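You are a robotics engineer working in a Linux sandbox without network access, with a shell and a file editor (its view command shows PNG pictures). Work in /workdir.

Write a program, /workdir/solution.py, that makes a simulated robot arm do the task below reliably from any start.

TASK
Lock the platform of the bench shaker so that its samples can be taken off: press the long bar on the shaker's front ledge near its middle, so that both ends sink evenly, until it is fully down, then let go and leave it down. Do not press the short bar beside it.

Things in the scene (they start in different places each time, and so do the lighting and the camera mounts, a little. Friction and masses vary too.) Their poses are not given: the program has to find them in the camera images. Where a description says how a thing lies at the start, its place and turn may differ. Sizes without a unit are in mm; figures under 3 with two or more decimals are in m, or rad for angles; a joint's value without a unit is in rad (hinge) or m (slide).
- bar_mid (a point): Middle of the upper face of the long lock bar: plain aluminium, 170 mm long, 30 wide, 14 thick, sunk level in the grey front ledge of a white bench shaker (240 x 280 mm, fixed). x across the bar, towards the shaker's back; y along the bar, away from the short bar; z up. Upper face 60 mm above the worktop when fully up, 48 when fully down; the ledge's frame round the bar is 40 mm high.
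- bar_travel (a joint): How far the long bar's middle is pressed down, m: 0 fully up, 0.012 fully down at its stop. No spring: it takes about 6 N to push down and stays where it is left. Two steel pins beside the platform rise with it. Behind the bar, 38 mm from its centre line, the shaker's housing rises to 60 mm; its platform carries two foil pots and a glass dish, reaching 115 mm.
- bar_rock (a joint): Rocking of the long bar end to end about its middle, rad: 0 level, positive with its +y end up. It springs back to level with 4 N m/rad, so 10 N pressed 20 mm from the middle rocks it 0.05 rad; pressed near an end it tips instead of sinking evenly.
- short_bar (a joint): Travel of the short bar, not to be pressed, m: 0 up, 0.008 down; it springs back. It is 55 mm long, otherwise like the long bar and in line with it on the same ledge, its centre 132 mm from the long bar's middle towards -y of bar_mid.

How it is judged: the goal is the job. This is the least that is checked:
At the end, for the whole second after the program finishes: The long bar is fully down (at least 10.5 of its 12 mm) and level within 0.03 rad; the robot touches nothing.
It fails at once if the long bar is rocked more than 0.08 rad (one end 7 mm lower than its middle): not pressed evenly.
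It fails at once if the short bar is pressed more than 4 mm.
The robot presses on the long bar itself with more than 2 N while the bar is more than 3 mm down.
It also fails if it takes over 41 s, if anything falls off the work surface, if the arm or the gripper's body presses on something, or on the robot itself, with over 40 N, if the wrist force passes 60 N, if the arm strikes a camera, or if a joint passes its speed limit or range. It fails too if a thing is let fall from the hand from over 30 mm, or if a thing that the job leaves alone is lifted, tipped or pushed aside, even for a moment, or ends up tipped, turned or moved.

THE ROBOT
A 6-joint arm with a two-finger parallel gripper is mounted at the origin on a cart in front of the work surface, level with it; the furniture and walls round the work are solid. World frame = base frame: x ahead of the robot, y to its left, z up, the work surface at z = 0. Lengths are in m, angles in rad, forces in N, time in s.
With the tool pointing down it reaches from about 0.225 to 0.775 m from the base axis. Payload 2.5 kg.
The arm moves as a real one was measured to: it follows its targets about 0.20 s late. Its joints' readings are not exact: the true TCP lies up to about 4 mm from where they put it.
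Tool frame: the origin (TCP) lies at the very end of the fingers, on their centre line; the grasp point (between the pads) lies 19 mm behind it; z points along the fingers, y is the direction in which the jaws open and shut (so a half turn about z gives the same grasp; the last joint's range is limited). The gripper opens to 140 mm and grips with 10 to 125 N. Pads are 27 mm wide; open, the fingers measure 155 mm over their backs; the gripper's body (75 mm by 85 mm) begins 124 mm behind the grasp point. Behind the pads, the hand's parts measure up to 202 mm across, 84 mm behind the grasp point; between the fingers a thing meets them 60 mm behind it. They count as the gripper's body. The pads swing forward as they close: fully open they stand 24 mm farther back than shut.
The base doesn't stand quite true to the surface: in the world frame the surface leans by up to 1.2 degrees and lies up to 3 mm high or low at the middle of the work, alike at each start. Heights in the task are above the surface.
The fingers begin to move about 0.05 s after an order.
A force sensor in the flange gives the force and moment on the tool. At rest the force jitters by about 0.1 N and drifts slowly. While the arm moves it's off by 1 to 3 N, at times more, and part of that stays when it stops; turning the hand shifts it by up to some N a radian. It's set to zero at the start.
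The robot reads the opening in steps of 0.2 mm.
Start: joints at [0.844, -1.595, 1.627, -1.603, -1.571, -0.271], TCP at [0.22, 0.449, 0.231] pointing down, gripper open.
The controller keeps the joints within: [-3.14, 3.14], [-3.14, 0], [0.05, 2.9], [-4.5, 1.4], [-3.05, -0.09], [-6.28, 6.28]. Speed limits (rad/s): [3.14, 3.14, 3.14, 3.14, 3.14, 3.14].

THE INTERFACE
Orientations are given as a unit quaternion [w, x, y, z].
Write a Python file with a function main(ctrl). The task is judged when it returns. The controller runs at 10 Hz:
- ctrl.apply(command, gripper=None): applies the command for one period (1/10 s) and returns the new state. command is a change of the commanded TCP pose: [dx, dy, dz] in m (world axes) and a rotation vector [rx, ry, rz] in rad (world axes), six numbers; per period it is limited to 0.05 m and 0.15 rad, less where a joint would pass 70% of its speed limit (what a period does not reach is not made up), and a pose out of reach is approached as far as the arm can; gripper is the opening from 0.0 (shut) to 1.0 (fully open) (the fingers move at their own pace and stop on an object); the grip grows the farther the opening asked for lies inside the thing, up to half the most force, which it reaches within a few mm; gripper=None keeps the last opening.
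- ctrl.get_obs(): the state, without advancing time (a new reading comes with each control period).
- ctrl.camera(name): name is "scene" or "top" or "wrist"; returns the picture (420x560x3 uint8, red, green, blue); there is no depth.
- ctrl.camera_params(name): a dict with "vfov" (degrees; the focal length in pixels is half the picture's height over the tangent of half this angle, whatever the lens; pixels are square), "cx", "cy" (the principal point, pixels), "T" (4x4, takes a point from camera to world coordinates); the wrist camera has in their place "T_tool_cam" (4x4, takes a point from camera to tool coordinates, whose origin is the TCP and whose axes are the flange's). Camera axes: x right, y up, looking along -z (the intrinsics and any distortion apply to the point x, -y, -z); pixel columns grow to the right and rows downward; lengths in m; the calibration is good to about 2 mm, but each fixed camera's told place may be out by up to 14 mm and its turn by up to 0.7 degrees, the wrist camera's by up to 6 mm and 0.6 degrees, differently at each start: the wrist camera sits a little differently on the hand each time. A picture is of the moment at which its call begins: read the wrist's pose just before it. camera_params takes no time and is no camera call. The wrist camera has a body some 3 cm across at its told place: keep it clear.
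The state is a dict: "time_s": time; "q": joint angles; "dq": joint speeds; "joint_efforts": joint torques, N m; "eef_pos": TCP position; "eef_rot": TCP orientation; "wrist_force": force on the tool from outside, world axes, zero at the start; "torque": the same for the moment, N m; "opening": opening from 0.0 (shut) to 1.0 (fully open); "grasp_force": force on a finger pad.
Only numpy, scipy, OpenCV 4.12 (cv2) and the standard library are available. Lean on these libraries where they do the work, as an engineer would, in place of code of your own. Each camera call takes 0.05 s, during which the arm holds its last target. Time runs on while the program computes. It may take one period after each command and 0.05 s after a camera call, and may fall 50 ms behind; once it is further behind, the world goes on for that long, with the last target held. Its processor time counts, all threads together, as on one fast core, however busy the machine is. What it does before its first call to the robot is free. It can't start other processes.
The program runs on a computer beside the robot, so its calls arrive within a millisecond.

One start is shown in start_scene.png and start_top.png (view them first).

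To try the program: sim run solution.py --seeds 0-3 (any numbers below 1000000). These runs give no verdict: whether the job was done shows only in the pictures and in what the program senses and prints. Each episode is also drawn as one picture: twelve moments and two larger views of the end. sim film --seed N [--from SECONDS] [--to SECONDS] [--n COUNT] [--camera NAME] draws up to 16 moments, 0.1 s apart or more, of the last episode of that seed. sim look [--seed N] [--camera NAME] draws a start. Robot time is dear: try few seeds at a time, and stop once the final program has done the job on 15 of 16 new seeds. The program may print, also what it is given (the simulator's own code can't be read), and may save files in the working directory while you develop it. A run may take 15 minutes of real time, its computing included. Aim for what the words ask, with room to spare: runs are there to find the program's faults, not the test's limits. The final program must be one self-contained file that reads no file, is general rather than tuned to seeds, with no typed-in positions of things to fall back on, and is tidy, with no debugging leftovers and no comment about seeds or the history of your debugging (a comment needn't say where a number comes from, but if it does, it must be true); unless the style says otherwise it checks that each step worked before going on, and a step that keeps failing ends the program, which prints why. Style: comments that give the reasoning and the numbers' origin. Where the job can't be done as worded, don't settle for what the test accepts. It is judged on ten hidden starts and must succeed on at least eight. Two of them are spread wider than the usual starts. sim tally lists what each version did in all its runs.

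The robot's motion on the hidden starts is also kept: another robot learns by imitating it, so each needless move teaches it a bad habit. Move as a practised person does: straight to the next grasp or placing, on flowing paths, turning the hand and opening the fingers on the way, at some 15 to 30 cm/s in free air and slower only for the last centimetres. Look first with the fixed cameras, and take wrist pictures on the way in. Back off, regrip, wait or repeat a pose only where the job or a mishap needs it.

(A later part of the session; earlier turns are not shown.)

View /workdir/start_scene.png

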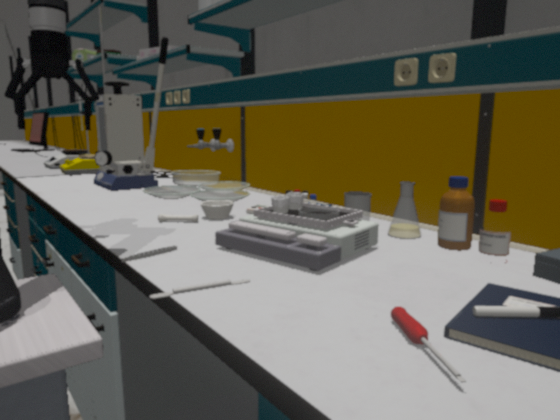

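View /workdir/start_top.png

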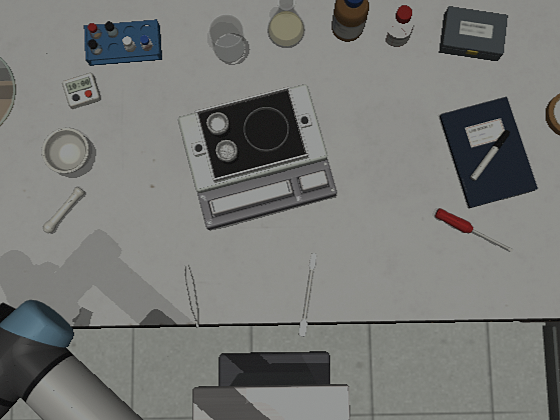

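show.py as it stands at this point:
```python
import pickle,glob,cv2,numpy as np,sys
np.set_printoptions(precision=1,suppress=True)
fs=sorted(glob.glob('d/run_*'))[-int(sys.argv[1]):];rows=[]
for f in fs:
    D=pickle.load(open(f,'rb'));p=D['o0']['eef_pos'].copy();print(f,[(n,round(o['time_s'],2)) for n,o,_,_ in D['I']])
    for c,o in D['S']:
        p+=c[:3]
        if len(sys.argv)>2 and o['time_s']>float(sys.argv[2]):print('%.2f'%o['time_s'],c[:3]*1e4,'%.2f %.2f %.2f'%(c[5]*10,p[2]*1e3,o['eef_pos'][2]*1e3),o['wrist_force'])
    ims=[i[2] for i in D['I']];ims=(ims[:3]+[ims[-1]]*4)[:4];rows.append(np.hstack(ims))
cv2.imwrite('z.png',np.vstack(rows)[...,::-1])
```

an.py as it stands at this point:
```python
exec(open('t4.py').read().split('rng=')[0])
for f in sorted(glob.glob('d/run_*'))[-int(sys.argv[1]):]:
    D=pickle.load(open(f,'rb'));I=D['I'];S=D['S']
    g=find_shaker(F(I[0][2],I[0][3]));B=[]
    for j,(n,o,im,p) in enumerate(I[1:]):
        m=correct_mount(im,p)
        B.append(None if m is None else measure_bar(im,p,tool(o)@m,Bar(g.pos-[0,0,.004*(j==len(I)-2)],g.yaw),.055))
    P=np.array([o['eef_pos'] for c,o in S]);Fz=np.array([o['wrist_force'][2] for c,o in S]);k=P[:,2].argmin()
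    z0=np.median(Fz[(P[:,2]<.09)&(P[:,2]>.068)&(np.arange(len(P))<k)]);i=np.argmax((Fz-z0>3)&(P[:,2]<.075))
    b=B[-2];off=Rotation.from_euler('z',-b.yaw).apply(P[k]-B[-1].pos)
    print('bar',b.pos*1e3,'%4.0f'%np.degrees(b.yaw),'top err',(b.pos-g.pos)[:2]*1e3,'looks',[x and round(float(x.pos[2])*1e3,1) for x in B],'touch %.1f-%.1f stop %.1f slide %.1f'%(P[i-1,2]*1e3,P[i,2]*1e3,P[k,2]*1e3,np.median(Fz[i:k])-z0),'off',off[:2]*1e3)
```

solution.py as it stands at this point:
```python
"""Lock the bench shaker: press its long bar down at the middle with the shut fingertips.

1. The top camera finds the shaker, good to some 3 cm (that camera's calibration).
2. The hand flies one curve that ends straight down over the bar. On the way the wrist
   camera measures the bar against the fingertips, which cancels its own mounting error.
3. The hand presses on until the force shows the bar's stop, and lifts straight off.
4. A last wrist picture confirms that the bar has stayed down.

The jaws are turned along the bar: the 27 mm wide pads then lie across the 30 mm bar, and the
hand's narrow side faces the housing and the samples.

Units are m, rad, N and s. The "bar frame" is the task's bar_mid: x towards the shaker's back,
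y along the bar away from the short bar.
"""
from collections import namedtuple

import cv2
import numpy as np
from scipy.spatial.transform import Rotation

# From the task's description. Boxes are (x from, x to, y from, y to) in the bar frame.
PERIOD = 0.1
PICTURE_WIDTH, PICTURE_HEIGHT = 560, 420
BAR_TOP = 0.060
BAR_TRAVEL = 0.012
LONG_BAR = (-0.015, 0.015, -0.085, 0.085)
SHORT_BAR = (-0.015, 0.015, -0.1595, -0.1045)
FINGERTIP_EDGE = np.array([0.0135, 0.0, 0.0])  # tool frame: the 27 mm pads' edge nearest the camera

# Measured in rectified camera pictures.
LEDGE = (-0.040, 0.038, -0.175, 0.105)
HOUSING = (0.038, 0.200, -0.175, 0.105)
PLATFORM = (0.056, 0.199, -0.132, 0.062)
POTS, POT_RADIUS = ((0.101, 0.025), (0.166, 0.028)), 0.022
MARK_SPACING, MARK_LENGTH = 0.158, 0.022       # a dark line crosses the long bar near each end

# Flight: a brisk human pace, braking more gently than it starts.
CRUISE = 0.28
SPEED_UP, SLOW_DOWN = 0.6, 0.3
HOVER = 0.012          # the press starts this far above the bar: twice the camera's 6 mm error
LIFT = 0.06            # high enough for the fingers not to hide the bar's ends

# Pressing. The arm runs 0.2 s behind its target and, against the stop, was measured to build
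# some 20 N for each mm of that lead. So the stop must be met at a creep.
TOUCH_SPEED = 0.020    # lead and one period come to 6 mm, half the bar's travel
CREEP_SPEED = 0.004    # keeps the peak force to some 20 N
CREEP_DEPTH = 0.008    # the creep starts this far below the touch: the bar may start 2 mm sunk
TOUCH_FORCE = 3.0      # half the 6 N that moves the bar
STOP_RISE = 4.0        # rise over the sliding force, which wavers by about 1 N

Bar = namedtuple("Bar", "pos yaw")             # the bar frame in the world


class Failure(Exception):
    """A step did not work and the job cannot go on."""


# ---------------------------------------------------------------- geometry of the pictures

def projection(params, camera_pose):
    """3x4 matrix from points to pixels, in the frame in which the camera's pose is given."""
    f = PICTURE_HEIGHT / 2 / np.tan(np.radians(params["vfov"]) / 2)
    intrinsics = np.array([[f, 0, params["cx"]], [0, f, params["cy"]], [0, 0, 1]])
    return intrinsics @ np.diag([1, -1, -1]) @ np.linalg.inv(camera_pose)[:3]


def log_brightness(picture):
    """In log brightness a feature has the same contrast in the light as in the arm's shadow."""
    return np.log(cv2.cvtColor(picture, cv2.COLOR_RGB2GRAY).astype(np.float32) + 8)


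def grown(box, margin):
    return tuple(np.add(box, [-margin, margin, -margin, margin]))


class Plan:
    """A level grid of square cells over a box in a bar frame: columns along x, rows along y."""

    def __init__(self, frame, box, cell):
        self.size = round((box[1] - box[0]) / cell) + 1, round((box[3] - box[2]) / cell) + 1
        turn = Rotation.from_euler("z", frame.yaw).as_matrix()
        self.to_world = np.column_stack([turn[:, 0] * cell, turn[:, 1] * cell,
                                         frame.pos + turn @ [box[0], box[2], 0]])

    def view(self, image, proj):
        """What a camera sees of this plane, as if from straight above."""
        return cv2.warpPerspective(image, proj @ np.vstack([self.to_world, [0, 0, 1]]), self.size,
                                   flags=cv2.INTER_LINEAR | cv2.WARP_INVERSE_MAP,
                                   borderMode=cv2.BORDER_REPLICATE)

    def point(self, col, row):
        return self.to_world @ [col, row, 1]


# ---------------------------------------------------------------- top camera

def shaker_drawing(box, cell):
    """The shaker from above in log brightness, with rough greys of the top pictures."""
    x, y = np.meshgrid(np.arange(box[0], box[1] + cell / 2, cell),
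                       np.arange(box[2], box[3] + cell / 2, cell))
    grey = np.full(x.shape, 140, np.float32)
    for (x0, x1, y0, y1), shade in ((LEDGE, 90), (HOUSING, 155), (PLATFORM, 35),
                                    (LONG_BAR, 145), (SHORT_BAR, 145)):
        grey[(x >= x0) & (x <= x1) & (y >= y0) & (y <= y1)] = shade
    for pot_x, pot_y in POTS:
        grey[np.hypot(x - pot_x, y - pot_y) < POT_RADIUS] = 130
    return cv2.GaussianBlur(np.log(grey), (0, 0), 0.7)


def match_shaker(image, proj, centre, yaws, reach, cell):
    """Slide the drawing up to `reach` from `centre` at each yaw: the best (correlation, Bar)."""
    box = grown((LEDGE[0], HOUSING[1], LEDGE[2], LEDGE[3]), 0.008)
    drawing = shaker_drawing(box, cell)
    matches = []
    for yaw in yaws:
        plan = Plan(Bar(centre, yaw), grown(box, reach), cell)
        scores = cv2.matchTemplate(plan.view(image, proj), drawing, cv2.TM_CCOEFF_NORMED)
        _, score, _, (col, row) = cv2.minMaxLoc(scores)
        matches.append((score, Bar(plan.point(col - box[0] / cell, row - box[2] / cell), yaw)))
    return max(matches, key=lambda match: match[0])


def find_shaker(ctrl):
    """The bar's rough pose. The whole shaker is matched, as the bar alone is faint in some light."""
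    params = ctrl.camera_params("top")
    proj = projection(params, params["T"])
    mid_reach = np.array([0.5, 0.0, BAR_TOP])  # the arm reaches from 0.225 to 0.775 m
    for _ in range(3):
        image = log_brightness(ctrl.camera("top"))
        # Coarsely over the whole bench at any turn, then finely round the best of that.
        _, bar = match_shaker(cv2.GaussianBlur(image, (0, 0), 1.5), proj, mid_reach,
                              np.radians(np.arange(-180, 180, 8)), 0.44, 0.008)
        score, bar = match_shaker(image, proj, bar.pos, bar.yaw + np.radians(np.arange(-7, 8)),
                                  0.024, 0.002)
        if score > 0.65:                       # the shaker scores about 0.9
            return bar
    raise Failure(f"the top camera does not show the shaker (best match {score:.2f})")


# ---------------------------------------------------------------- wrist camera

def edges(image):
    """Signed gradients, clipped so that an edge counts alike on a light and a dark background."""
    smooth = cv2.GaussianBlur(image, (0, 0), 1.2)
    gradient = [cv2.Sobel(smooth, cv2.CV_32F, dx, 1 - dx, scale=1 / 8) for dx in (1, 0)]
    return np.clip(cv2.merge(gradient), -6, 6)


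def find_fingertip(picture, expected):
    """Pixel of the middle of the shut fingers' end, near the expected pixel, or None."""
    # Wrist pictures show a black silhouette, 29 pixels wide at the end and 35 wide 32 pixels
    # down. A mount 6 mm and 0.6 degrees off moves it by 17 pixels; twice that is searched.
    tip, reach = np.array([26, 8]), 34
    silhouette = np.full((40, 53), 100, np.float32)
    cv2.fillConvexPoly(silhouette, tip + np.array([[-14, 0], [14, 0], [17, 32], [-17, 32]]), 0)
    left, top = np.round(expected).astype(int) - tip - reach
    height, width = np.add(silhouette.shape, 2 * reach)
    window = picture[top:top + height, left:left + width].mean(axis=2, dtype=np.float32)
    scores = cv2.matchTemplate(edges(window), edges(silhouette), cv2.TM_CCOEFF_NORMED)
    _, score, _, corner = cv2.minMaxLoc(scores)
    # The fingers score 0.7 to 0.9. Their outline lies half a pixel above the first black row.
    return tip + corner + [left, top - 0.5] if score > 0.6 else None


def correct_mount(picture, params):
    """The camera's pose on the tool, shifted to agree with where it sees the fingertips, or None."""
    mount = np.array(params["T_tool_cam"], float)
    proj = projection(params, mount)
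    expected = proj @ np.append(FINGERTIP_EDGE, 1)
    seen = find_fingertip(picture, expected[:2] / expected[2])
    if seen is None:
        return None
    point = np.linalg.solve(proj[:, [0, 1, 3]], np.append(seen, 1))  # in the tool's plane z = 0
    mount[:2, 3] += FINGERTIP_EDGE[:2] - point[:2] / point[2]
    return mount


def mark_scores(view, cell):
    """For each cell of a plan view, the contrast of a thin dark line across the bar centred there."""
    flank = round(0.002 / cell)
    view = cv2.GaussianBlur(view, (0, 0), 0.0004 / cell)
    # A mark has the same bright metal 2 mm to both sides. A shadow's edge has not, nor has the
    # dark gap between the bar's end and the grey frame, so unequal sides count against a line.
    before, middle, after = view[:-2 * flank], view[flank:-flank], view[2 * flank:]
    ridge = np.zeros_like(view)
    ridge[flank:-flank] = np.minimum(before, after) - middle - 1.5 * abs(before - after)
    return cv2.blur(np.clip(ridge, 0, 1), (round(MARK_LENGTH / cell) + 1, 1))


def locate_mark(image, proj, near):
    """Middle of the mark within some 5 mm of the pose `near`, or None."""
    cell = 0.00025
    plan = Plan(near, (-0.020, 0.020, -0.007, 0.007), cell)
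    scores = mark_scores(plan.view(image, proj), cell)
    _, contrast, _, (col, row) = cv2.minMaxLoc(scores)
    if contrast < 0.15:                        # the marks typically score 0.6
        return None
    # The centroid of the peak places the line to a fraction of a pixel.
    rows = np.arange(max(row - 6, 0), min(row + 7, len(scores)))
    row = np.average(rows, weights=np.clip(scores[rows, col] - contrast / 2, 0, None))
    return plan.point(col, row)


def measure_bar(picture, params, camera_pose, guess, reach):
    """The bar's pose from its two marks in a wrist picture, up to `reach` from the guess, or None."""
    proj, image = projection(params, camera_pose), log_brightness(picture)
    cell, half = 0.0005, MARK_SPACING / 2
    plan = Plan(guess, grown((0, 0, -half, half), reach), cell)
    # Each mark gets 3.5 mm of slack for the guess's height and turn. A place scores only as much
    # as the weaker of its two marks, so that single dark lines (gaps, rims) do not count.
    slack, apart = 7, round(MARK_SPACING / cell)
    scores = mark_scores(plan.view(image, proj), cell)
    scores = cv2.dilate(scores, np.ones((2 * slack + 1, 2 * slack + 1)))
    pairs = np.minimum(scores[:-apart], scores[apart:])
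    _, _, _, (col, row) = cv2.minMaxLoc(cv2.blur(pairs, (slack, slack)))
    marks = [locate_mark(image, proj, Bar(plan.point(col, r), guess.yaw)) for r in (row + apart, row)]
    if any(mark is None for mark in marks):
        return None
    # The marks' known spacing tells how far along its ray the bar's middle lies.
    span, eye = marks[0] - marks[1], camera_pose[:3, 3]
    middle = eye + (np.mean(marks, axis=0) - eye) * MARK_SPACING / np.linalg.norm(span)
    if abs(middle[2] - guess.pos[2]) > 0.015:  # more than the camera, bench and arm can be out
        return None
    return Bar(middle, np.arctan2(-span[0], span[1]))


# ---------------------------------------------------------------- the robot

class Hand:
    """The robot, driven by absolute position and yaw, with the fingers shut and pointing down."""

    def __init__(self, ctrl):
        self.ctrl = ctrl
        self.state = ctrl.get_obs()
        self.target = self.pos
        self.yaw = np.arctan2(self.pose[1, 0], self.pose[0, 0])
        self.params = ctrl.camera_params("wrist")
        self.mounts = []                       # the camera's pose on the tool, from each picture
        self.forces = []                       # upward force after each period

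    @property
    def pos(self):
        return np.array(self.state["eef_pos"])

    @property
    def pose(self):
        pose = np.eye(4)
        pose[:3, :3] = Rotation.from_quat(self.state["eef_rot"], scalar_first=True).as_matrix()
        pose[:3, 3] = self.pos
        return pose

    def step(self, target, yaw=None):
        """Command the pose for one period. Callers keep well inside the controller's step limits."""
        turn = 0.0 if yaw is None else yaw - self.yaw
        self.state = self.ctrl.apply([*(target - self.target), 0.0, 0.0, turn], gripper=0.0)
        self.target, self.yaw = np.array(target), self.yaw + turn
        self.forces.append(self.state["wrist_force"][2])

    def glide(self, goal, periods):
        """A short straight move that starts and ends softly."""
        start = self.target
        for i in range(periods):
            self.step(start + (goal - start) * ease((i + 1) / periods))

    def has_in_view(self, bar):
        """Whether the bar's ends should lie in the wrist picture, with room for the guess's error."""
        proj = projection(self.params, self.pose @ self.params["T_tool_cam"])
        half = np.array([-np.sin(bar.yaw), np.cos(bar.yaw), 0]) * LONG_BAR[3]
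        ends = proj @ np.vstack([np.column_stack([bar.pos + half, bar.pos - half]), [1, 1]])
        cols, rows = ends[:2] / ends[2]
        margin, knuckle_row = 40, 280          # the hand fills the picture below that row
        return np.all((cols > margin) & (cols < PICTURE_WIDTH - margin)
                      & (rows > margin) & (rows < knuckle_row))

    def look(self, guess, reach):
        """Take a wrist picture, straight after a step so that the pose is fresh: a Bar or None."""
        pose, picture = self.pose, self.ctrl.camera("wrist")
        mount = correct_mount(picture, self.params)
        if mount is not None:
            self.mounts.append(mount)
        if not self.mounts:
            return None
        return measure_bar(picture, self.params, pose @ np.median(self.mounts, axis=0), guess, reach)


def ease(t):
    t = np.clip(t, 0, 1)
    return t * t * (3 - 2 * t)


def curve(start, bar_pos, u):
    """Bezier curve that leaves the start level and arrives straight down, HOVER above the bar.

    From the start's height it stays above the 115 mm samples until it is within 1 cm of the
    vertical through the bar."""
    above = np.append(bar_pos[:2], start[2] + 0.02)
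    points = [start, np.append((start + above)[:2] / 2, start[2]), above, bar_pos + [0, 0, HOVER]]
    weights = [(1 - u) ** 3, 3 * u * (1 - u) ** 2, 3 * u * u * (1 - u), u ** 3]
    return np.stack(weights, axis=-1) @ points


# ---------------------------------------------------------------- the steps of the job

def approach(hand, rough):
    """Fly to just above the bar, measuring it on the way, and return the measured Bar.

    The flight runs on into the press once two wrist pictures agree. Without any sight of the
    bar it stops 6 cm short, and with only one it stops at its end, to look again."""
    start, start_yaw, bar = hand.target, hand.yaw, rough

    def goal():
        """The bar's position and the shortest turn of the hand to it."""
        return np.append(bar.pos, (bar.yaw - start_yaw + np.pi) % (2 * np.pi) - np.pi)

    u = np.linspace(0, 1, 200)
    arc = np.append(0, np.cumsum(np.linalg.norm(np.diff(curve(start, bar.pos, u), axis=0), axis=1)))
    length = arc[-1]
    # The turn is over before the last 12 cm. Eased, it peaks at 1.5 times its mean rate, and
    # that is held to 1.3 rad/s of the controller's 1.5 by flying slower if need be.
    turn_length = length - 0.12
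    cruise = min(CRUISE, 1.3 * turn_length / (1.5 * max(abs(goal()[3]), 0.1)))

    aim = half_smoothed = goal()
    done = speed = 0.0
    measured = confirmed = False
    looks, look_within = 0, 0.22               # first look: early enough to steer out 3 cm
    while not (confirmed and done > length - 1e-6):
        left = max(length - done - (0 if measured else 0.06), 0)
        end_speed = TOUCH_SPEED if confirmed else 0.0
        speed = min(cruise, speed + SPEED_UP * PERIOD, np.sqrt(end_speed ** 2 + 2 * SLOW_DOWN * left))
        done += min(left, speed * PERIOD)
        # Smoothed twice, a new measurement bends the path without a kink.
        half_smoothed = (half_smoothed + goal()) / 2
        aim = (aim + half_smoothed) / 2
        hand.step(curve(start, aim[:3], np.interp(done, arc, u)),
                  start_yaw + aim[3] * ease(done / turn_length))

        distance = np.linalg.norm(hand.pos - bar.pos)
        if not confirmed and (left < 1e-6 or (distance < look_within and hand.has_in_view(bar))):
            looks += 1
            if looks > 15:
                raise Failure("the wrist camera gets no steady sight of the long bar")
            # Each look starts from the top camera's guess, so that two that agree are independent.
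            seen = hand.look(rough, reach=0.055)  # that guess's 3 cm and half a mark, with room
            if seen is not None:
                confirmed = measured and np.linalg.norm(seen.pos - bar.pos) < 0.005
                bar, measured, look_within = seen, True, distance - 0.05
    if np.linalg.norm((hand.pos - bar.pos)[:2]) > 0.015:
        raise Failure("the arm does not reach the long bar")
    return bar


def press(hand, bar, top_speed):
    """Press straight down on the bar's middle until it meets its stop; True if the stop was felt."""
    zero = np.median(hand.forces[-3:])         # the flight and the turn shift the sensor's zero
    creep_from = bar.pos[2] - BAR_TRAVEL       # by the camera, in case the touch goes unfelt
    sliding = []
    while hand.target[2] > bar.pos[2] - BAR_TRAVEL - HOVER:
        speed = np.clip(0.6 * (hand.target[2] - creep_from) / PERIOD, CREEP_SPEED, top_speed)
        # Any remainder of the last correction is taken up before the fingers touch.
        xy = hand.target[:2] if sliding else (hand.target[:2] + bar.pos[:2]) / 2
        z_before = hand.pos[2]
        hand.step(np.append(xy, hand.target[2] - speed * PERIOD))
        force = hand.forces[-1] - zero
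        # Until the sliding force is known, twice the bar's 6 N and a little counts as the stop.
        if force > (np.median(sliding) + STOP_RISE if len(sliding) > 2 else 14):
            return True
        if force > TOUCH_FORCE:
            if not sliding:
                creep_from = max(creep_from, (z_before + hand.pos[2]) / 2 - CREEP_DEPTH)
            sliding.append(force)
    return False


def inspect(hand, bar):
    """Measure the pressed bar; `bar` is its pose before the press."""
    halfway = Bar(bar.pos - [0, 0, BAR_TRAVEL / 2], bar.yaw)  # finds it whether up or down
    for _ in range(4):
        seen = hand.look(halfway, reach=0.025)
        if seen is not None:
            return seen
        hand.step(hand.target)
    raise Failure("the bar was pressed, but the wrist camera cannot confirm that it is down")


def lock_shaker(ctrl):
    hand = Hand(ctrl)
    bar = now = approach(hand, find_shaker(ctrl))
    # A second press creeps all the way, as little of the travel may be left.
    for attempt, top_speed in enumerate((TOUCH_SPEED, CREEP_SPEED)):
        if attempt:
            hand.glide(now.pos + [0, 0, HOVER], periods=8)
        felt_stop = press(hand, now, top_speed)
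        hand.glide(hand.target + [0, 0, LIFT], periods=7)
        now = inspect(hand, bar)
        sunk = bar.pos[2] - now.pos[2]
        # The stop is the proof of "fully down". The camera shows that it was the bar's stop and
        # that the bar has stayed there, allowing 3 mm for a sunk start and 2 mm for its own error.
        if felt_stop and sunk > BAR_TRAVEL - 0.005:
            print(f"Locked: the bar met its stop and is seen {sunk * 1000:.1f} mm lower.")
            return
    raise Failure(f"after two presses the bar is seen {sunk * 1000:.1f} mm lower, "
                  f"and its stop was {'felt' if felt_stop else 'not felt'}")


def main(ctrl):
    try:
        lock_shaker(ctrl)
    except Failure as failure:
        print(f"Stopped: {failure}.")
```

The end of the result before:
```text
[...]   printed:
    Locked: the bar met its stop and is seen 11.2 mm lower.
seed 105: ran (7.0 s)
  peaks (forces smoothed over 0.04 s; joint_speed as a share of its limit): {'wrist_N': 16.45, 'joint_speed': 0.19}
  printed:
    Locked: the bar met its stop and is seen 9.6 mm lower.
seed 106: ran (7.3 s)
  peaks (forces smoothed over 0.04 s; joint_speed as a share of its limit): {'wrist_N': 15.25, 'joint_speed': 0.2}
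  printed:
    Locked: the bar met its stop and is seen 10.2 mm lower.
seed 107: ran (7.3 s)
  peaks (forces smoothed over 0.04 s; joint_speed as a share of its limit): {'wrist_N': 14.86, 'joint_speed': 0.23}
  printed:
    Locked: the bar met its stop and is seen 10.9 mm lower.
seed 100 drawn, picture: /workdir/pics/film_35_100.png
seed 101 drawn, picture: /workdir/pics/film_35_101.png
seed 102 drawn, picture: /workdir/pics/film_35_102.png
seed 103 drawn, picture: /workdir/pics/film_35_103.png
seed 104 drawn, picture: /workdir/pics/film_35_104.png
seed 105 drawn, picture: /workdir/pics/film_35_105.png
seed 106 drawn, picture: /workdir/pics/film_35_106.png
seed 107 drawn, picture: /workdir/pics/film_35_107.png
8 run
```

```bash
cd /workdir; sim run dev.py --seeds 100; python3 show.py 1 2.3 | head -60; python3 t4.py 11; python3 - <<'E'
import pickle,glob,cv2,numpy as np
I=pickle.load(open(sorted(glob.glob('/workdir/d/run_*'))[-1],'rb'))['I']
cv2.imwrite('/workdir/z.png',cv2.resize(np.vstack([np.hstack([I[i][2][:320] for i in r]) for r in ((1,2),(3,-1))])[...,::-1],None,fx=1.8,fy=1.8,interpolation=cv2.INTER_CUBIC))
E
```

View /workdir/z.png

```text
seed 100: ran (12.4 s)
  peaks (forces smoothed over 0.04 s; joint_speed as a share of its limit): {'wrist_N': 19.26, 'joint_speed': 0.26}
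  printed:
    Stopped: after two presses the bar is seen 6.8 mm lower, and its stop was felt.
seed 100 drawn, picture: /workdir/pics/film_36_100.png
1 run
d/run_1799221797874021307.pkl [('top', 0.0), ('wrist', 2.15), ('wrist', 2.3), ('wrist', 2.65), ('wrist', 5.9), ('wrist', 11.05)]
2.45 [ 138.6  -90.9 -155. ] -0.01 161.38 181.64 [-5.   3.7  0.7]
2.55 [ 116.6  -64.3 -186.3] -0.01 142.76 171.31 [-4.6  4.   0.5]
2.65 [  77.1  -35.5 -186. ] -0.01 124.16 156.61 [-4.1  3.5  0.3]
2.80 [  44.9  -14.2 -172.1] 0.02 106.95 133.53 [-4.   3.5  0.7]
2.90 [  22.9   -2.6 -145.8] 0.02 92.37 119.61 [-3.8  3.4  0.8]
3.00 [  10.     2.6 -113.6] 0.02 81.00 105.13 [-4.1  3.7  0.8]
3.10 [  3.4   4.1 -77.9] 0.01 73.21 92.10 [-4.1  3.1 -0.1]
3.20 [  1.1   3.2 -15.4] 0.01 71.67 81.92 [-4.4  3.7  0.2]
3.30 [  0.7   2.1 -20. ] 0.00 69.67 75.78 [-4.   3.8 -0.1]
3.40 [  0.3   1.  -20. ] 0.00 67.67 72.26 [-4.2  3.6  0.5]
3.50 [  0.2   0.5 -20. ] 0.00 65.67 69.70 [-4.1  3.7  0.3]
3.60 [  0.1   0.3 -20. ] 0.00 63.67 67.49 [-4.5  3.4  0.8]
3.70 [  0.    0.1 -20. ] 0.00 61.67 65.43 [-4.6  3.4  0.6]
3.80 [  0.    0.1 -20. ] 0.00 59.67 63.41 [-4.3  3.6  0.4]
3.90 [  0.   0. -20.] 0.00 57.67 61.61 [-7.6  3.9  7.4]
4.00 [  0.   0. -19.] 0.00 55.78 59.77 [-7.6  3.7  7.5]
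4.10 [ 0.   0.  -7.6] 0.00 55.02 57.88 [-7.1  4.   6.8]
4.20 [ 0.  0. -4.] 0.00 54.62 56.51 [-7.2  3.8  6.9]
4.30 [ 0.  0. -4.] 0.00 54.22 55.62 [-7.7  3.7  6.9]
4.40 [ 0.  0. -4.] 0.00 53.82 55.02 [-7.6  3.5  6.8]
4.50 [ 0.  0. -4.] 0.00 53.42 54.58 [-7.4  3.6  6.6]
4.60 [ 0.  0. -4.] 0.00 53.02 54.12 [-7.6  3.5  6.4]
4.70 [ 0.  0. -4.] 0.00 52.62 53.71 [-7.7  3.5  6.5]
4.80 [ 0.  0. -4.] 0.00 52.22 53.32 [-7.6  3.6  7. ]
4.90 [ 0.  0. -4.] 0.00 51.82 52.91 [-7.8  3.4  6.7]
5.00 [ 0.  0. -4.] 0.00 51.42 52.48 [-7.8  3.7  6.7]
5.10 [ 0.  0. -4.] 0.00 51.02 52.13 [-9.   3.7  9.9]
5.20 [ 0.  0. -4.] 0.00 50.62 51.97 [-11.    3.6  14.8]
5.30 [ 0.   0.  33.2] 0.00 53.94 52.00 [-11.2   3.6  13.5]
5.40 [ 0.   0.  85.7] 0.00 62.51 52.93 [-4.7  3.4 -0.6]
5.50 [  0.    0.  117.2] 0.00 74.23 57.65 [-4.7  3.6 -0.2]
5.60 [  0.    0.  127.7] 0.00 87.00 66.12 [-4.4  2.8 -0.4]
5.70 [  0.    0.  117.2] 0.00 98.72 77.01 [-4.2  3.5  0.1]
5.80 [ 0.   0.  85.7] 0.00 107.29 88.50 [-4.4  3.3  0.5]
5.90 [ 0.   0.  33.2] 0.00 110.62 98.55 [-3.6  3.5  0.1]
6.05 [ -0.7   0.5 -19.7] 0.00 108.65 107.22 [-4.4  3.6  1.1]
6.15 [ -2.    1.4 -51.9] 0.00 103.46 108.29 [-4.3  3.6  0.7]
6.25 [ -2.8   2.  -73.4] 0.00 96.12 105.98 [-4.2  3.4  0.9]
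6.35 [ -3.2   2.3 -84.1] 0.00 87.70 100.91 [-4.1  3.3  1. ]
6.45 [ -3.2   2.3 -84.1] 0.00 79.29 94.00 [-4.2  3.6  0.2]
6.55 [ -2.8   2.  -73.4] 0.00 71.95 86.19 [-4.4  3.3  0.5]
6.65 [ -2.    1.4 -51.9] 0.00 66.76 78.56 [-4.2  3.6  0.4]
6.75 [ -0.7   0.5 -19.7] 0.00 64.79 72.20 [-4.5  3.4 -0.3]
6.85 [ 0.  0. -4.] 0.00 64.39 68.03 [-4.4  3.6  0.1]
6.95 [ 0.  0. -4.] 0.00 63.99 65.83 [-4.3  3.7  0.2]
7.05 [ 0.  0. -4.] 0.00 63.59 64.73 [-4.   3.3  0.3]
7.15 [ 0.  0. -4.] 0.00 63.19 64.08 [-4.2  3.3  0.4]
7.25 [ 0.  0. -4.] 0.00 62.79 63.60 [-4.2  3.4  0.2]
7.35 [ 0.  0. -4.] 0.00 62.39 63.12 [-4.2  3.6  0.2]
7.45 [ 0.  0. -4.] 0.00 61.99 62.74 [-4.2  3.5  0.2]
7.55 [ 0.  0. -4.] 0.00 61.59 62.36 [-4.1  3.7  0.4]
7.65 [ 0.  0. -4.] 0.00 61.19 61.95 [-4.5  3.5  0.3]
7.75 [ 0.  0. -4.] 0.00 60.79 61.49 [-4.2  3.4  0.5]
7.85 [ 0.  0. -4.] 0.00 60.39 61.13 [-4.3  3.6  0.4]
7.95 [ 0.  0. -4.] 0.00 59.99 60.67 [-4.2  3.3  0.6]
8.05 [ 0.  0. -4.] 0.00 59.59 60.34 [-4.2  3.5  0.5]
8.15 [ 0.  0. -4.] 0.00 59.19 59.94 [-4.3  3.4  0.2]
8.25 [ 0.  0. -4.] 0.00 58.79 59.54 [-4.4  3.3  0.4]
8.35 [ 0.  0. -4.] 0.00 58.39 59.09 [-4.2  3.3  0.1]
top [584.8  62.   60. ] -38
NONE
  pos [591.   79.4  60.9] -38.3 err [4.8 4.  1.8] miss 0 mount [ 4.4 -0. ] t 0.005
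  pos [591.1  80.1  59.5] -37.7 err [0.4 0.4 0.1] miss 0 mount [ 4.4 -0. ] t 0.005
  pos [589.2  81.5  52.8] -38.1 err [0.3 0.2 0.1] miss 0 mount [ 4.4 -0. ] t 0.005
  pos [589.6  81.2  52.8] -37.7 err [0.3 0.2 0.1] miss 0 mount [ 4.4 -0. ] t 0.004
```

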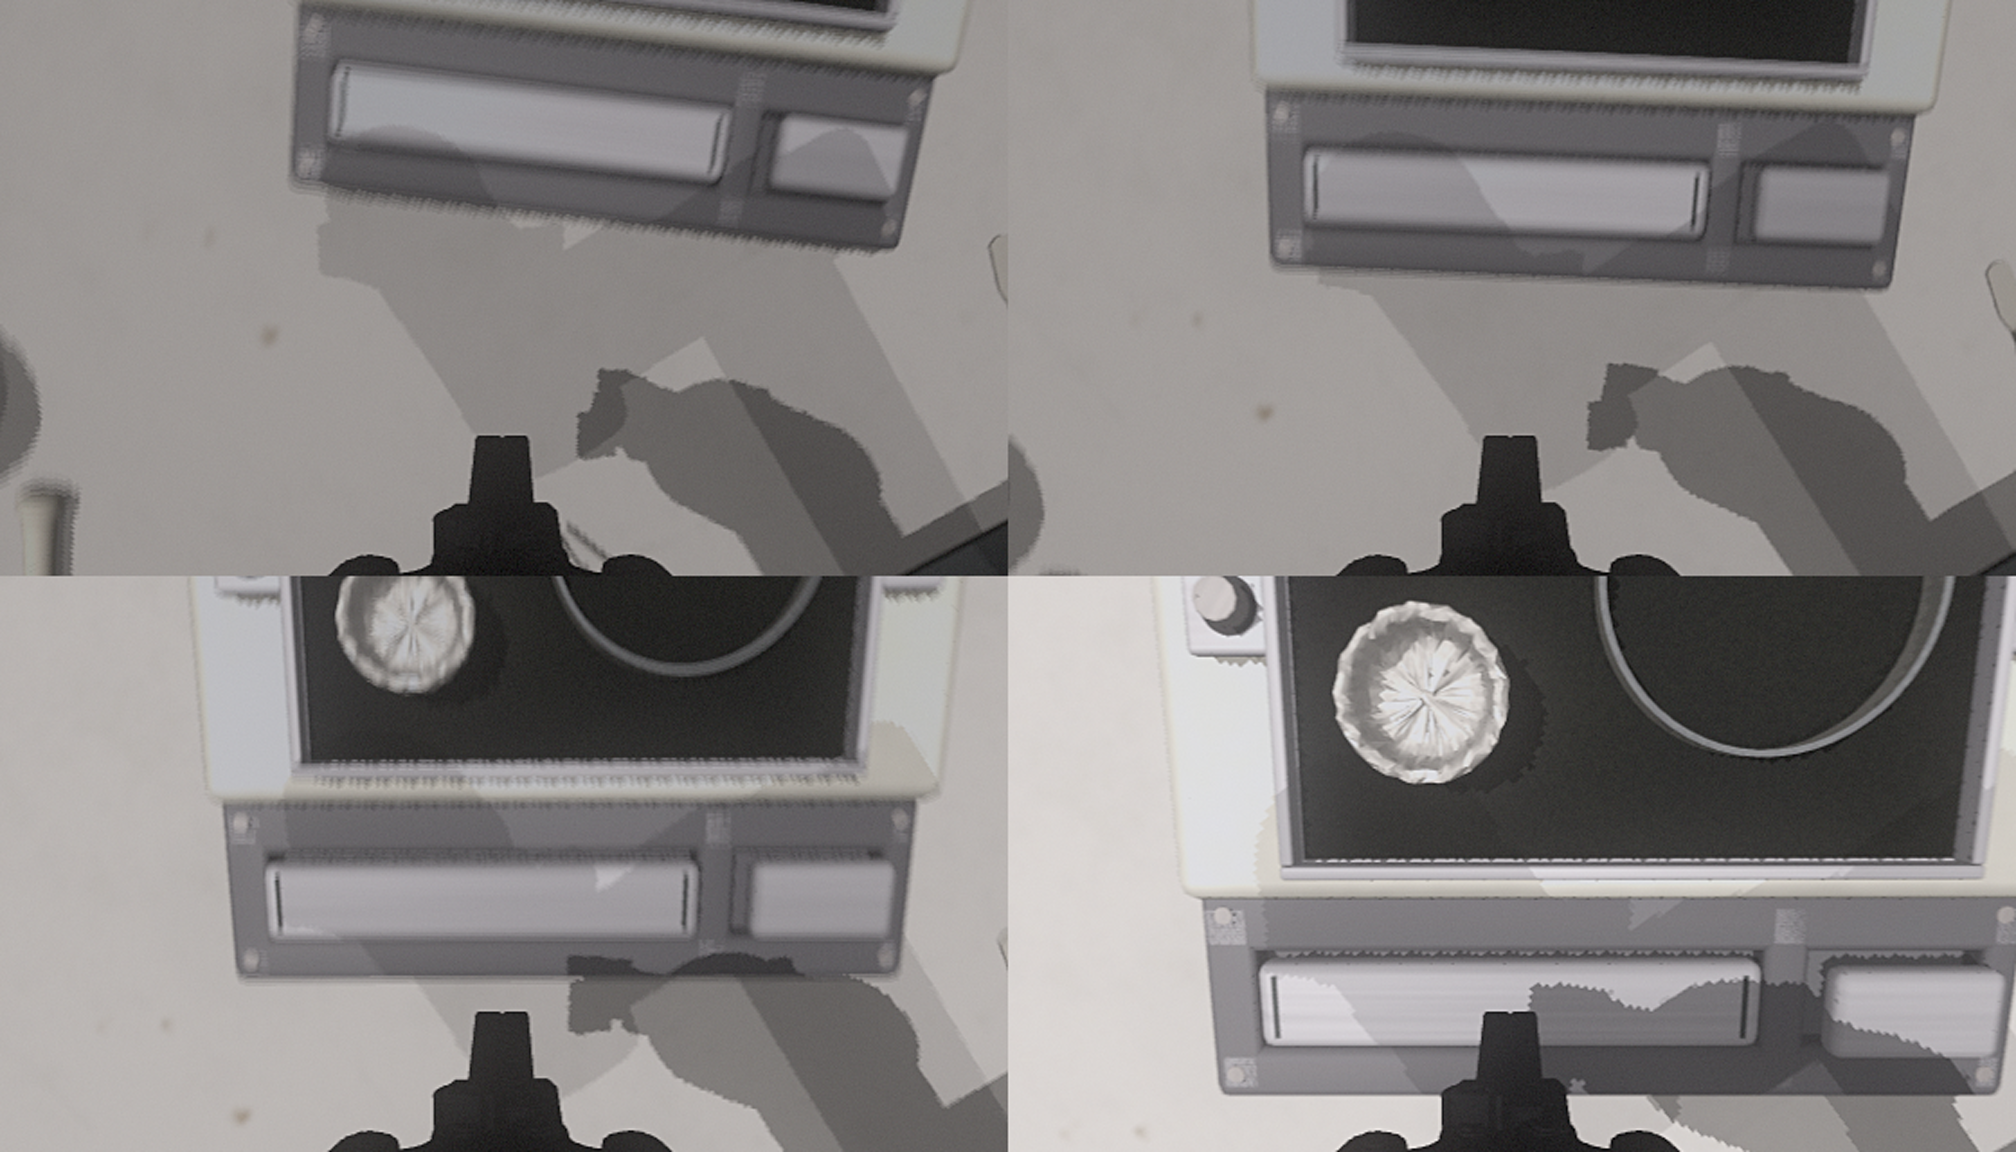

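```bash
cd /workdir; python3 - <<'E'
s=open('solution.py').read()
def R(a,b):
    global s
    assert a in s,a
    s=s.replace(a,b)
R("HOVER = 0.012          # the press starts this far above the bar: twice the camera's 6 mm error",
  "HOVER = 0.014          # the flight ends this far above the bar: over twice the camera's 6 mm error")
R("PERIOD = 0.1\n","PERIOD = 0.1\nLAG_PERIODS = 2                                # the arm follows its targets 0.2 s late\n")
R('''    if np.linalg.norm((hand.pos - bar.pos)[:2]) > 0.015:
        raise Failure("the arm does not reach the long bar")
    return bar
''','''    return bar


def close_in(hand, bar):
    """Sink on at touching speed and measure the bar once more, now that the picture is sharp.

    In dim light the flight's pictures are blurred, which was seen to shift the bar by 2 mm."""
    for _ in range(LAG_PERIODS):
        hand.step(hand.target - [0, 0, TOUCH_SPEED * PERIOD])
    seen = hand.look(bar, reach=0.025)
    if seen is not None and np.linalg.norm(seen.pos - bar.pos) < 0.008:
        bar = seen
    if np.linalg.norm((hand.pos - bar.pos)[:2]) > 0.010:
        raise Failure("the hand did not arrive over the middle of the long bar")
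    return bar
''')
R('''def inspect(hand, bar):
    """Measure the pressed bar; `bar` is its pose before the press."""
    halfway = Bar(bar.pos - [0, 0, BAR_TRAVEL / 2], bar.yaw)  # finds it whether up or down
    for _ in range(4):
        seen = hand.look(halfway, reach=0.025)
        if seen is not None:
            return seen
        hand.step(hand.target)
''','''def let_go(hand, bar):
    """Lift straight off and measure the bar again; `bar` is its pose before the press."""
    hand.glide(hand.target + [0, 0, LIFT], periods=7)
    halfway = Bar(bar.pos - [0, 0, BAR_TRAVEL / 2], bar.yaw)  # finds it whether up or down
    for _ in range(3):
        for _ in range(LAG_PERIODS):           # the arm finishes its lift, so the picture is sharp
            hand.step(hand.target)
        seen = hand.look(halfway, reach=0.025)
        if seen is not None:
            return seen
''')
R("bar = now = approach(hand, find_shaker(ctrl))","bar = now = close_in(hand, approach(hand, find_shaker(ctrl)))")
R('''        hand.glide(hand.target + [0, 0, LIFT], periods=7)
        now = inspect(hand, bar)
''','''        now = let_go(hand, bar)
''')
R('''that the bar has stayed there, allowing 3 mm for a sunk start and 2 mm for its own error.
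        if felt_stop and sunk > BAR_TRAVEL - 0.005:''','''that the bar has stayed there, with room for a sunk start and for its own error.
        if felt_stop and sunk > BAR_TRAVEL / 2:''')
open('solution.py','w').write(s)
E
cat solution.py wrap.py > dev.py; sim run dev.py --seeds 100; python3 show.py 1 2.6 | head -20;python3 an.py 1;  sim run solution.py --seeds 200-207 | grep -v drawn
```

```text
seed 100: ran (7.6 s)
  peaks (forces smoothed over 0.04 s; joint_speed as a share of its limit): {'wrist_N': 16.22, 'joint_speed': 0.26}
  printed:
    Locked: the bar met its stop and is seen 9.5 mm lower.
seed 100 drawn, picture: /workdir/pics/film_37_100.png
1 run
d/run_1799221837263728011.pkl [('top', 0.0), ('wrist', 2.15), ('wrist', 2.3), ('wrist', 2.65), ('wrist', 3.4), ('wrist', 6.25)]
2.65 [  78.5  -36.9 -184.8] -0.00 126.12 158.25 [-4.1  3.5  0.2]
2.80 [  45.5  -14.8 -171.7] 0.01 108.95 135.40 [-4.   3.5  0.7]
2.90 [  23.1   -2.8 -145.7] 0.01 94.38 121.56 [-3.8  3.4  0.9]
3.00 [  10.     2.6 -113.6] 0.01 83.02 107.11 [-4.1  3.7  0.8]
3.10 [  3.4   4.1 -77.9] 0.01 75.23 94.10 [-4.1  3.1 -0.1]
3.20 [  1.    3.3 -15.4] 0.00 73.69 83.94 [-4.4  3.7  0.2]
3.30 [  0.   0. -20.] 0.00 71.69 77.78 [-4.1  3.8 -0.1]
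3.40 [  0.   0. -20.] 0.00 69.69 74.28 [-4.2  3.6  0.5]
3.55 [ -5.6   6.5 -20. ] 0.00 67.69 70.96 [-4.2  3.5  0.4]
3.65 [ -2.8   3.3 -20. ] 0.00 65.69 69.22 [-4.3  3.2  0.7]
3.75 [ -1.4   1.6 -20. ] 0.00 63.69 67.30 [-4.4  3.7  0.3]
3.85 [ -0.7   0.8 -20. ] 0.00 61.69 65.34 [-4.2  3.6  0.6]
3.95 [ -0.3   0.4 -20. ] 0.00 59.69 63.39 [-4.3  3.6  0.3]
4.05 [ -0.2   0.2 -20. ] 0.00 57.69 61.65 [-6.5  3.9  7. ]
4.15 [  0.   0. -19.] 0.00 55.79 59.81 [-7.1  3.5  7.6]
4.25 [ 0.   0.  -7.6] 0.00 55.03 57.96 [-7.   3.1  7. ]
4.35 [ 0.  0. -4.] 0.00 54.63 56.52 [-6.9  3.5  6.8]
4.45 [ 0.  0. -4.] 0.00 54.23 55.67 [-7.1  3.1  6.4]
4.55 [ 0.  0. -4.] 0.00 53.83 55.07 [-7.   3.1  6.6]
bar [590.1  80.8  61.5]  -38 top err [ 5.3 18.8] looks [None, 60.9, 59.6, 61.5, 52.1] touch 63.4-61.7 stop 52.0 slide 6.4 off [0.2 0.1]
seed 200: ran (7.75 s)
  peaks (forces smoothed over 0.04 s; joint_speed as a share of its limit): {'wrist_N': 16.26, 'joint_speed': 0.28}
  printed:
    Locked: the bar met its stop and is seen 10.4 mm lower.
seed 201: ran (7.45 s)
  peaks (forces smoothed over 0.04 s; joint_speed as a share of its limit): {'wrist_N': 15.21, 'joint_speed': 0.21}
  printed:
    Locked: the bar met its stop and is seen 12.0 mm lower.
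seed 202: ran (7.45 s)
  peaks (forces smoothed over 0.04 s; joint_speed as a share of its limit): {'wrist_N': 15.83, 'joint_speed': 0.19}
  printed:
    Locked: the bar met its stop and is seen 11.6 mm lower.
seed 203: ran (7.05 s)
  peaks (forces smoothed over 0.04 s; joint_speed as a share of its limit): {'wrist_N': 13.74, 'joint_speed': 0.21}
  printed:
    Locked: the bar met its stop and is seen 10.7 mm lower.
seed 204: ran (7.25 s)
  peaks (forces smoothed over 0.04 s; joint_speed as a share of its limit): {'wrist_N': 14.99, 'joint_speed': 0.21}
  printed:
    Locked: the bar met its stop and is seen 10.9 mm lower.
seed 205: ran (7.75 s)
  peaks (forces smoothed over 0.04 s; joint_speed as a share of its limit): {'wrist_N': 14.54, 'joint_speed': 0.2}
  printed:
    Locked: the bar met its stop and is seen 11.0 mm lower.
seed 206: ran (7.7 s)
  peaks (forces smoothed over 0.04 s; joint_speed as a share of its limit): {'wrist_N': 13.63, 'joint_speed': 0.21}
  printed:
    Locked: the bar met its stop and is seen 10.0 mm lower.
seed 207: ran (7.65 s)
  peaks (forces smoothed over 0.04 s; joint_speed as a share of its limit): {'wrist_N': 15.92, 'joint_speed': 0.21}
  printed:
    Locked: the bar met its stop and is seen 12.0 mm lower.
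8 run
```

```bash
cd /workdir; sim run solution.py --seeds 208-215 | grep -v "printed"; sim tally | tail -30
```

```bash
cd /workdir; cp $(ls -t pics/*_205.png | head -1) f.png; awk 'length>104' solution.py; sed -n '/the steps of the job/,$p' solution.py
```

View /workdir/f.png

```text
seed 208: ran (7.15 s)
  peaks (forces smoothed over 0.04 s; joint_speed as a share of its limit): {'wrist_N': 16.14, 'joint_speed': 0.24}
    Locked: the bar met its stop and is seen 10.5 mm lower.
seed 209: ran (7.65 s)
  peaks (forces smoothed over 0.04 s; joint_speed as a share of its limit): {'wrist_N': 17.31, 'joint_speed': 0.21}
    Locked: the bar met its stop and is seen 10.5 mm lower.
seed 210: ran (7.5 s)
  peaks (forces smoothed over 0.04 s; joint_speed as a share of its limit): {'wrist_N': 17.18, 'joint_speed': 0.21}
    Locked: the bar met its stop and is seen 10.2 mm lower.
seed 211: ran (7.5 s)
  peaks (forces smoothed over 0.04 s; joint_speed as a share of its limit): {'wrist_N': 16.49, 'joint_speed': 0.22}
    Locked: the bar met its stop and is seen 10.2 mm lower.
seed 212: ran (7.45 s)
  peaks (forces smoothed over 0.04 s; joint_speed as a share of its limit): {'wrist_N': 19.87, 'joint_speed': 0.2}
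    Locked: the bar met its stop and is seen 10.2 mm lower.
seed 213: ran (7.65 s)
  peaks (forces smoothed over 0.04 s; joint_speed as a share of its limit): {'wrist_N': 13.93, 'joint_speed': 0.23}
    Locked: the bar met its stop and is seen 11.3 mm lower.
seed 214: ran (7.85 s)
  peaks (forces smoothed over 0.04 s; joint_speed as a share of its limit): {'wrist_N': 17.26, 'joint_speed': 0.2}
    Locked: the bar met its stop and is seen 11.8 mm lower.
seed 215: ran (7.15 s)
  peaks (forces smoothed over 0.04 s; joint_speed as a share of its limit): {'wrist_N': 18.35, 'joint_speed': 0.23}
    Locked: the bar met its stop and is seen 10.1 mm lower.
seed 208 drawn, picture: /workdir/pics/film_53_208.png
seed 209 drawn, picture: /workdir/pics/film_53_209.png
seed 210 drawn, picture: /workdir/pics/film_53_210.png
seed 211 drawn, picture: /workdir/pics/film_53_211.png
seed 212 drawn, picture: /workdir/pics/film_53_212.png
seed 213 drawn, picture: /workdir/pics/film_53_213.png
seed 214 drawn, picture: /workdir/pics/film_53_214.png
seed 215 drawn, picture: /workdir/pics/film_53_215.png
8 run
version 1, cap.py: 12 runs, on seeds 0-11; peak wrist force 0 N, highest fall 0 mm, largest shift of a thing to be left alone 0 mm
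version 2, probe.py: 3 runs, on seeds 0-1,10; peak wrist force 1 N, highest fall 0 mm, largest shift of a thing to be left alone 0 mm
version 3, probe2.py: 2 runs, on seeds 2-3; peak wrist force 52 N, highest fall 0 mm, largest shift of a thing to be left alone 0 mm
version 4, dev.py: 2 runs, on seeds 2-3; peak wrist force 15 N, highest fall 0 mm, largest shift of a thing to be left alone 0 mm
version 5, dev.py: 6 runs, on seeds 4-9; peak wrist force 20 N, highest fall 0 mm, largest shift of a thing to be left alone 0 mm
version 6, probe3.py: 2 runs, on seeds 2-3; peak wrist force 18 N, highest fall 0 mm, largest shift of a thing to be left alone 0 mm
version 7, solution.py: 8 runs, on seeds 100-107; peak wrist force 22 N, highest fall 0 mm, largest shift of a thing to be left alone 0 mm
version 8, dev.py: 1 runs, on seeds 100; peak wrist force 19 N, highest fall 0 mm, largest shift of a thing to be left alone 0 mm
version 9, dev.py: 1 runs, on seeds 100; peak wrist force 16 N, highest fall 0 mm, largest shift of a thing to be left alone 0 mm
version 10, solution.py as it stands: 16 runs, on seeds 200-215; peak wrist force 20 N, highest fall 0 mm, largest shift of a thing to be left alone 0 mm
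```

```text
# ---------------------------------------------------------------- the steps of the job

def approach(hand, rough):
    """Fly to just above the bar, measuring it on the way, and return the measured Bar.

    The flight runs on into the press once two wrist pictures agree. Without any sight of the
    bar it stops 6 cm short, and with only one it stops at its end, to look again."""
    start, start_yaw, bar = hand.target, hand.yaw, rough

    def goal():
        """The bar's position and the shortest turn of the hand to it."""
        return np.append(bar.pos, (bar.yaw - start_yaw + np.pi) % (2 * np.pi) - np.pi)

    u = np.linspace(0, 1, 200)
    arc = np.append(0, np.cumsum(np.linalg.norm(np.diff(curve(start, bar.pos, u), axis=0), axis=1)))
    length = arc[-1]
    # The turn is over before the last 12 cm. Eased, it peaks at 1.5 times its mean rate, and
    # that is held to 1.3 rad/s of the controller's 1.5 by flying slower if need be.
    turn_length = length - 0.12
    cruise = min(CRUISE, 1.3 * turn_length / (1.5 * max(abs(goal()[3]), 0.1)))

    aim = half_smoothed = goal()
    done = speed = 0.0
    measured = confirmed = False
    looks, look_within = 0, 0.22               # first look: early enough to steer out 3 cm
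    while not (confirmed and done > length - 1e-6):
        left = max(length - done - (0 if measured else 0.06), 0)
        end_speed = TOUCH_SPEED if confirmed else 0.0
        speed = min(cruise, speed + SPEED_UP * PERIOD, np.sqrt(end_speed ** 2 + 2 * SLOW_DOWN * left))
        done += min(left, speed * PERIOD)
        # Smoothed twice, a new measurement bends the path without a kink.
        half_smoothed = (half_smoothed + goal()) / 2
        aim = (aim + half_smoothed) / 2
        hand.step(curve(start, aim[:3], np.interp(done, arc, u)),
                  start_yaw + aim[3] * ease(done / turn_length))

        distance = np.linalg.norm(hand.pos - bar.pos)
        if not confirmed and (left < 1e-6 or (distance < look_within and hand.has_in_view(bar))):
            looks += 1
            if looks > 15:
                raise Failure("the wrist camera gets no steady sight of the long bar")
            # Each look starts from the top camera's guess, so that two that agree are independent.
            seen = hand.look(rough, reach=0.055)  # that guess's 3 cm and half a mark, with room
            if seen is not None:
                confirmed = measured and np.linalg.norm(seen.pos - bar.pos) < 0.005
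                bar, measured, look_within = seen, True, distance - 0.05
    return bar


def close_in(hand, bar):
    """Sink on at touching speed and measure the bar once more, now that the picture is sharp.

    In dim light the flight's pictures are blurred, which was seen to shift the bar by 2 mm."""
    for _ in range(LAG_PERIODS):
        hand.step(hand.target - [0, 0, TOUCH_SPEED * PERIOD])
    seen = hand.look(bar, reach=0.025)
    if seen is not None and np.linalg.norm(seen.pos - bar.pos) < 0.008:
        bar = seen
    if np.linalg.norm((hand.pos - bar.pos)[:2]) > 0.010:
        raise Failure("the hand did not arrive over the middle of the long bar")
    return bar


def press(hand, bar, top_speed):
    """Press straight down on the bar's middle until it meets its stop; True if the stop was felt."""
    zero = np.median(hand.forces[-3:])         # the flight and the turn shift the sensor's zero
    creep_from = bar.pos[2] - BAR_TRAVEL       # by the camera, in case the touch goes unfelt
    sliding = []
    while hand.target[2] > bar.pos[2] - BAR_TRAVEL - HOVER:
        speed = np.clip(0.6 * (hand.target[2] - creep_from) / PERIOD, CREEP_SPEED, top_speed)
        # Any remainder of the last correction is taken up before the fingers touch.
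        xy = hand.target[:2] if sliding else (hand.target[:2] + bar.pos[:2]) / 2
        z_before = hand.pos[2]
        hand.step(np.append(xy, hand.target[2] - speed * PERIOD))
        force = hand.forces[-1] - zero
        # Until the sliding force is known, twice the bar's 6 N and a little counts as the stop.
        if force > (np.median(sliding) + STOP_RISE if len(sliding) > 2 else 14):
            return True
        if force > TOUCH_FORCE:
            if not sliding:
                creep_from = max(creep_from, (z_before + hand.pos[2]) / 2 - CREEP_DEPTH)
            sliding.append(force)
    return False


def let_go(hand, bar):
    """Lift straight off and measure the bar again; `bar` is its pose before the press."""
    hand.glide(hand.target + [0, 0, LIFT], periods=7)
    halfway = Bar(bar.pos - [0, 0, BAR_TRAVEL / 2], bar.yaw)  # finds it whether up or down
    for _ in range(3):
        for _ in range(LAG_PERIODS):           # the arm finishes its lift, so the picture is sharp
            hand.step(hand.target)
        seen = hand.look(halfway, reach=0.025)
        if seen is not None:
            return seen
    raise Failure("the bar was pressed, but the wrist camera cannot confirm that it is down")


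def lock_shaker(ctrl):
    hand = Hand(ctrl)
    bar = now = close_in(hand, approach(hand, find_shaker(ctrl)))
    # A second press creeps all the way, as little of the travel may be left.
    for attempt, top_speed in enumerate((TOUCH_SPEED, CREEP_SPEED)):
        if attempt:
            hand.glide(now.pos + [0, 0, HOVER], periods=8)
        felt_stop = press(hand, now, top_speed)
        now = let_go(hand, bar)
        sunk = bar.pos[2] - now.pos[2]
        # The stop is the proof of "fully down". The camera shows that it was the bar's stop and
        # that the bar has stayed there, with room for a sunk start and for its own error.
        if felt_stop and sunk > BAR_TRAVEL / 2:
            print(f"Locked: the bar met its stop and is seen {sunk * 1000:.1f} mm lower.")
            return
    raise Failure(f"after two presses the bar is seen {sunk * 1000:.1f} mm lower, "
                  f"and its stop was {'felt' if felt_stop else 'not felt'}")


def main(ctrl):
    try:
        lock_shaker(ctrl)
    except Failure as failure:
        print(f"Stopped: {failure}.")
```

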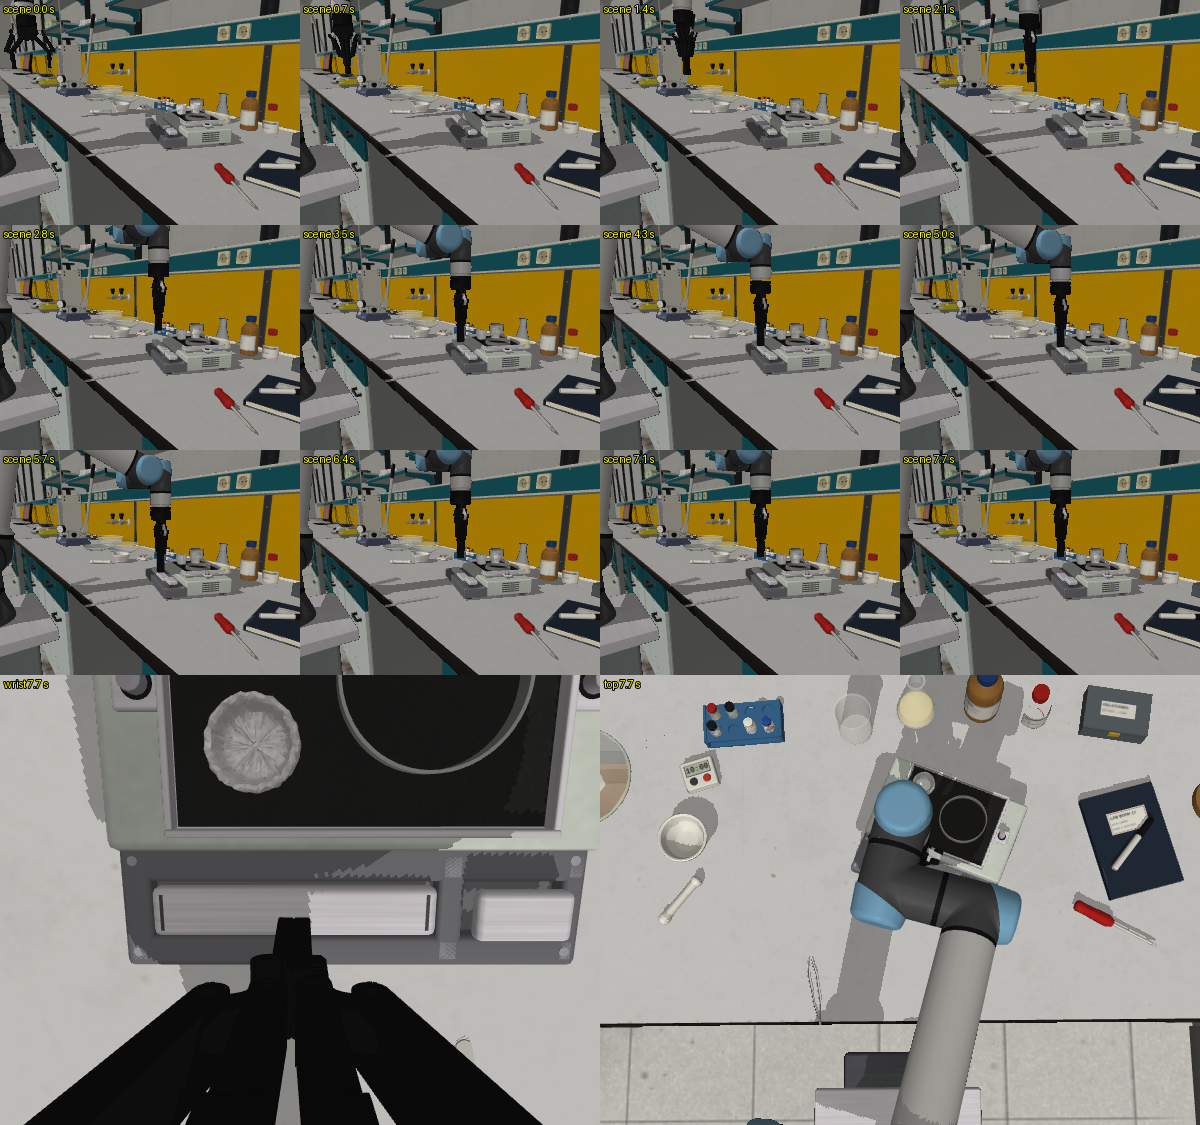

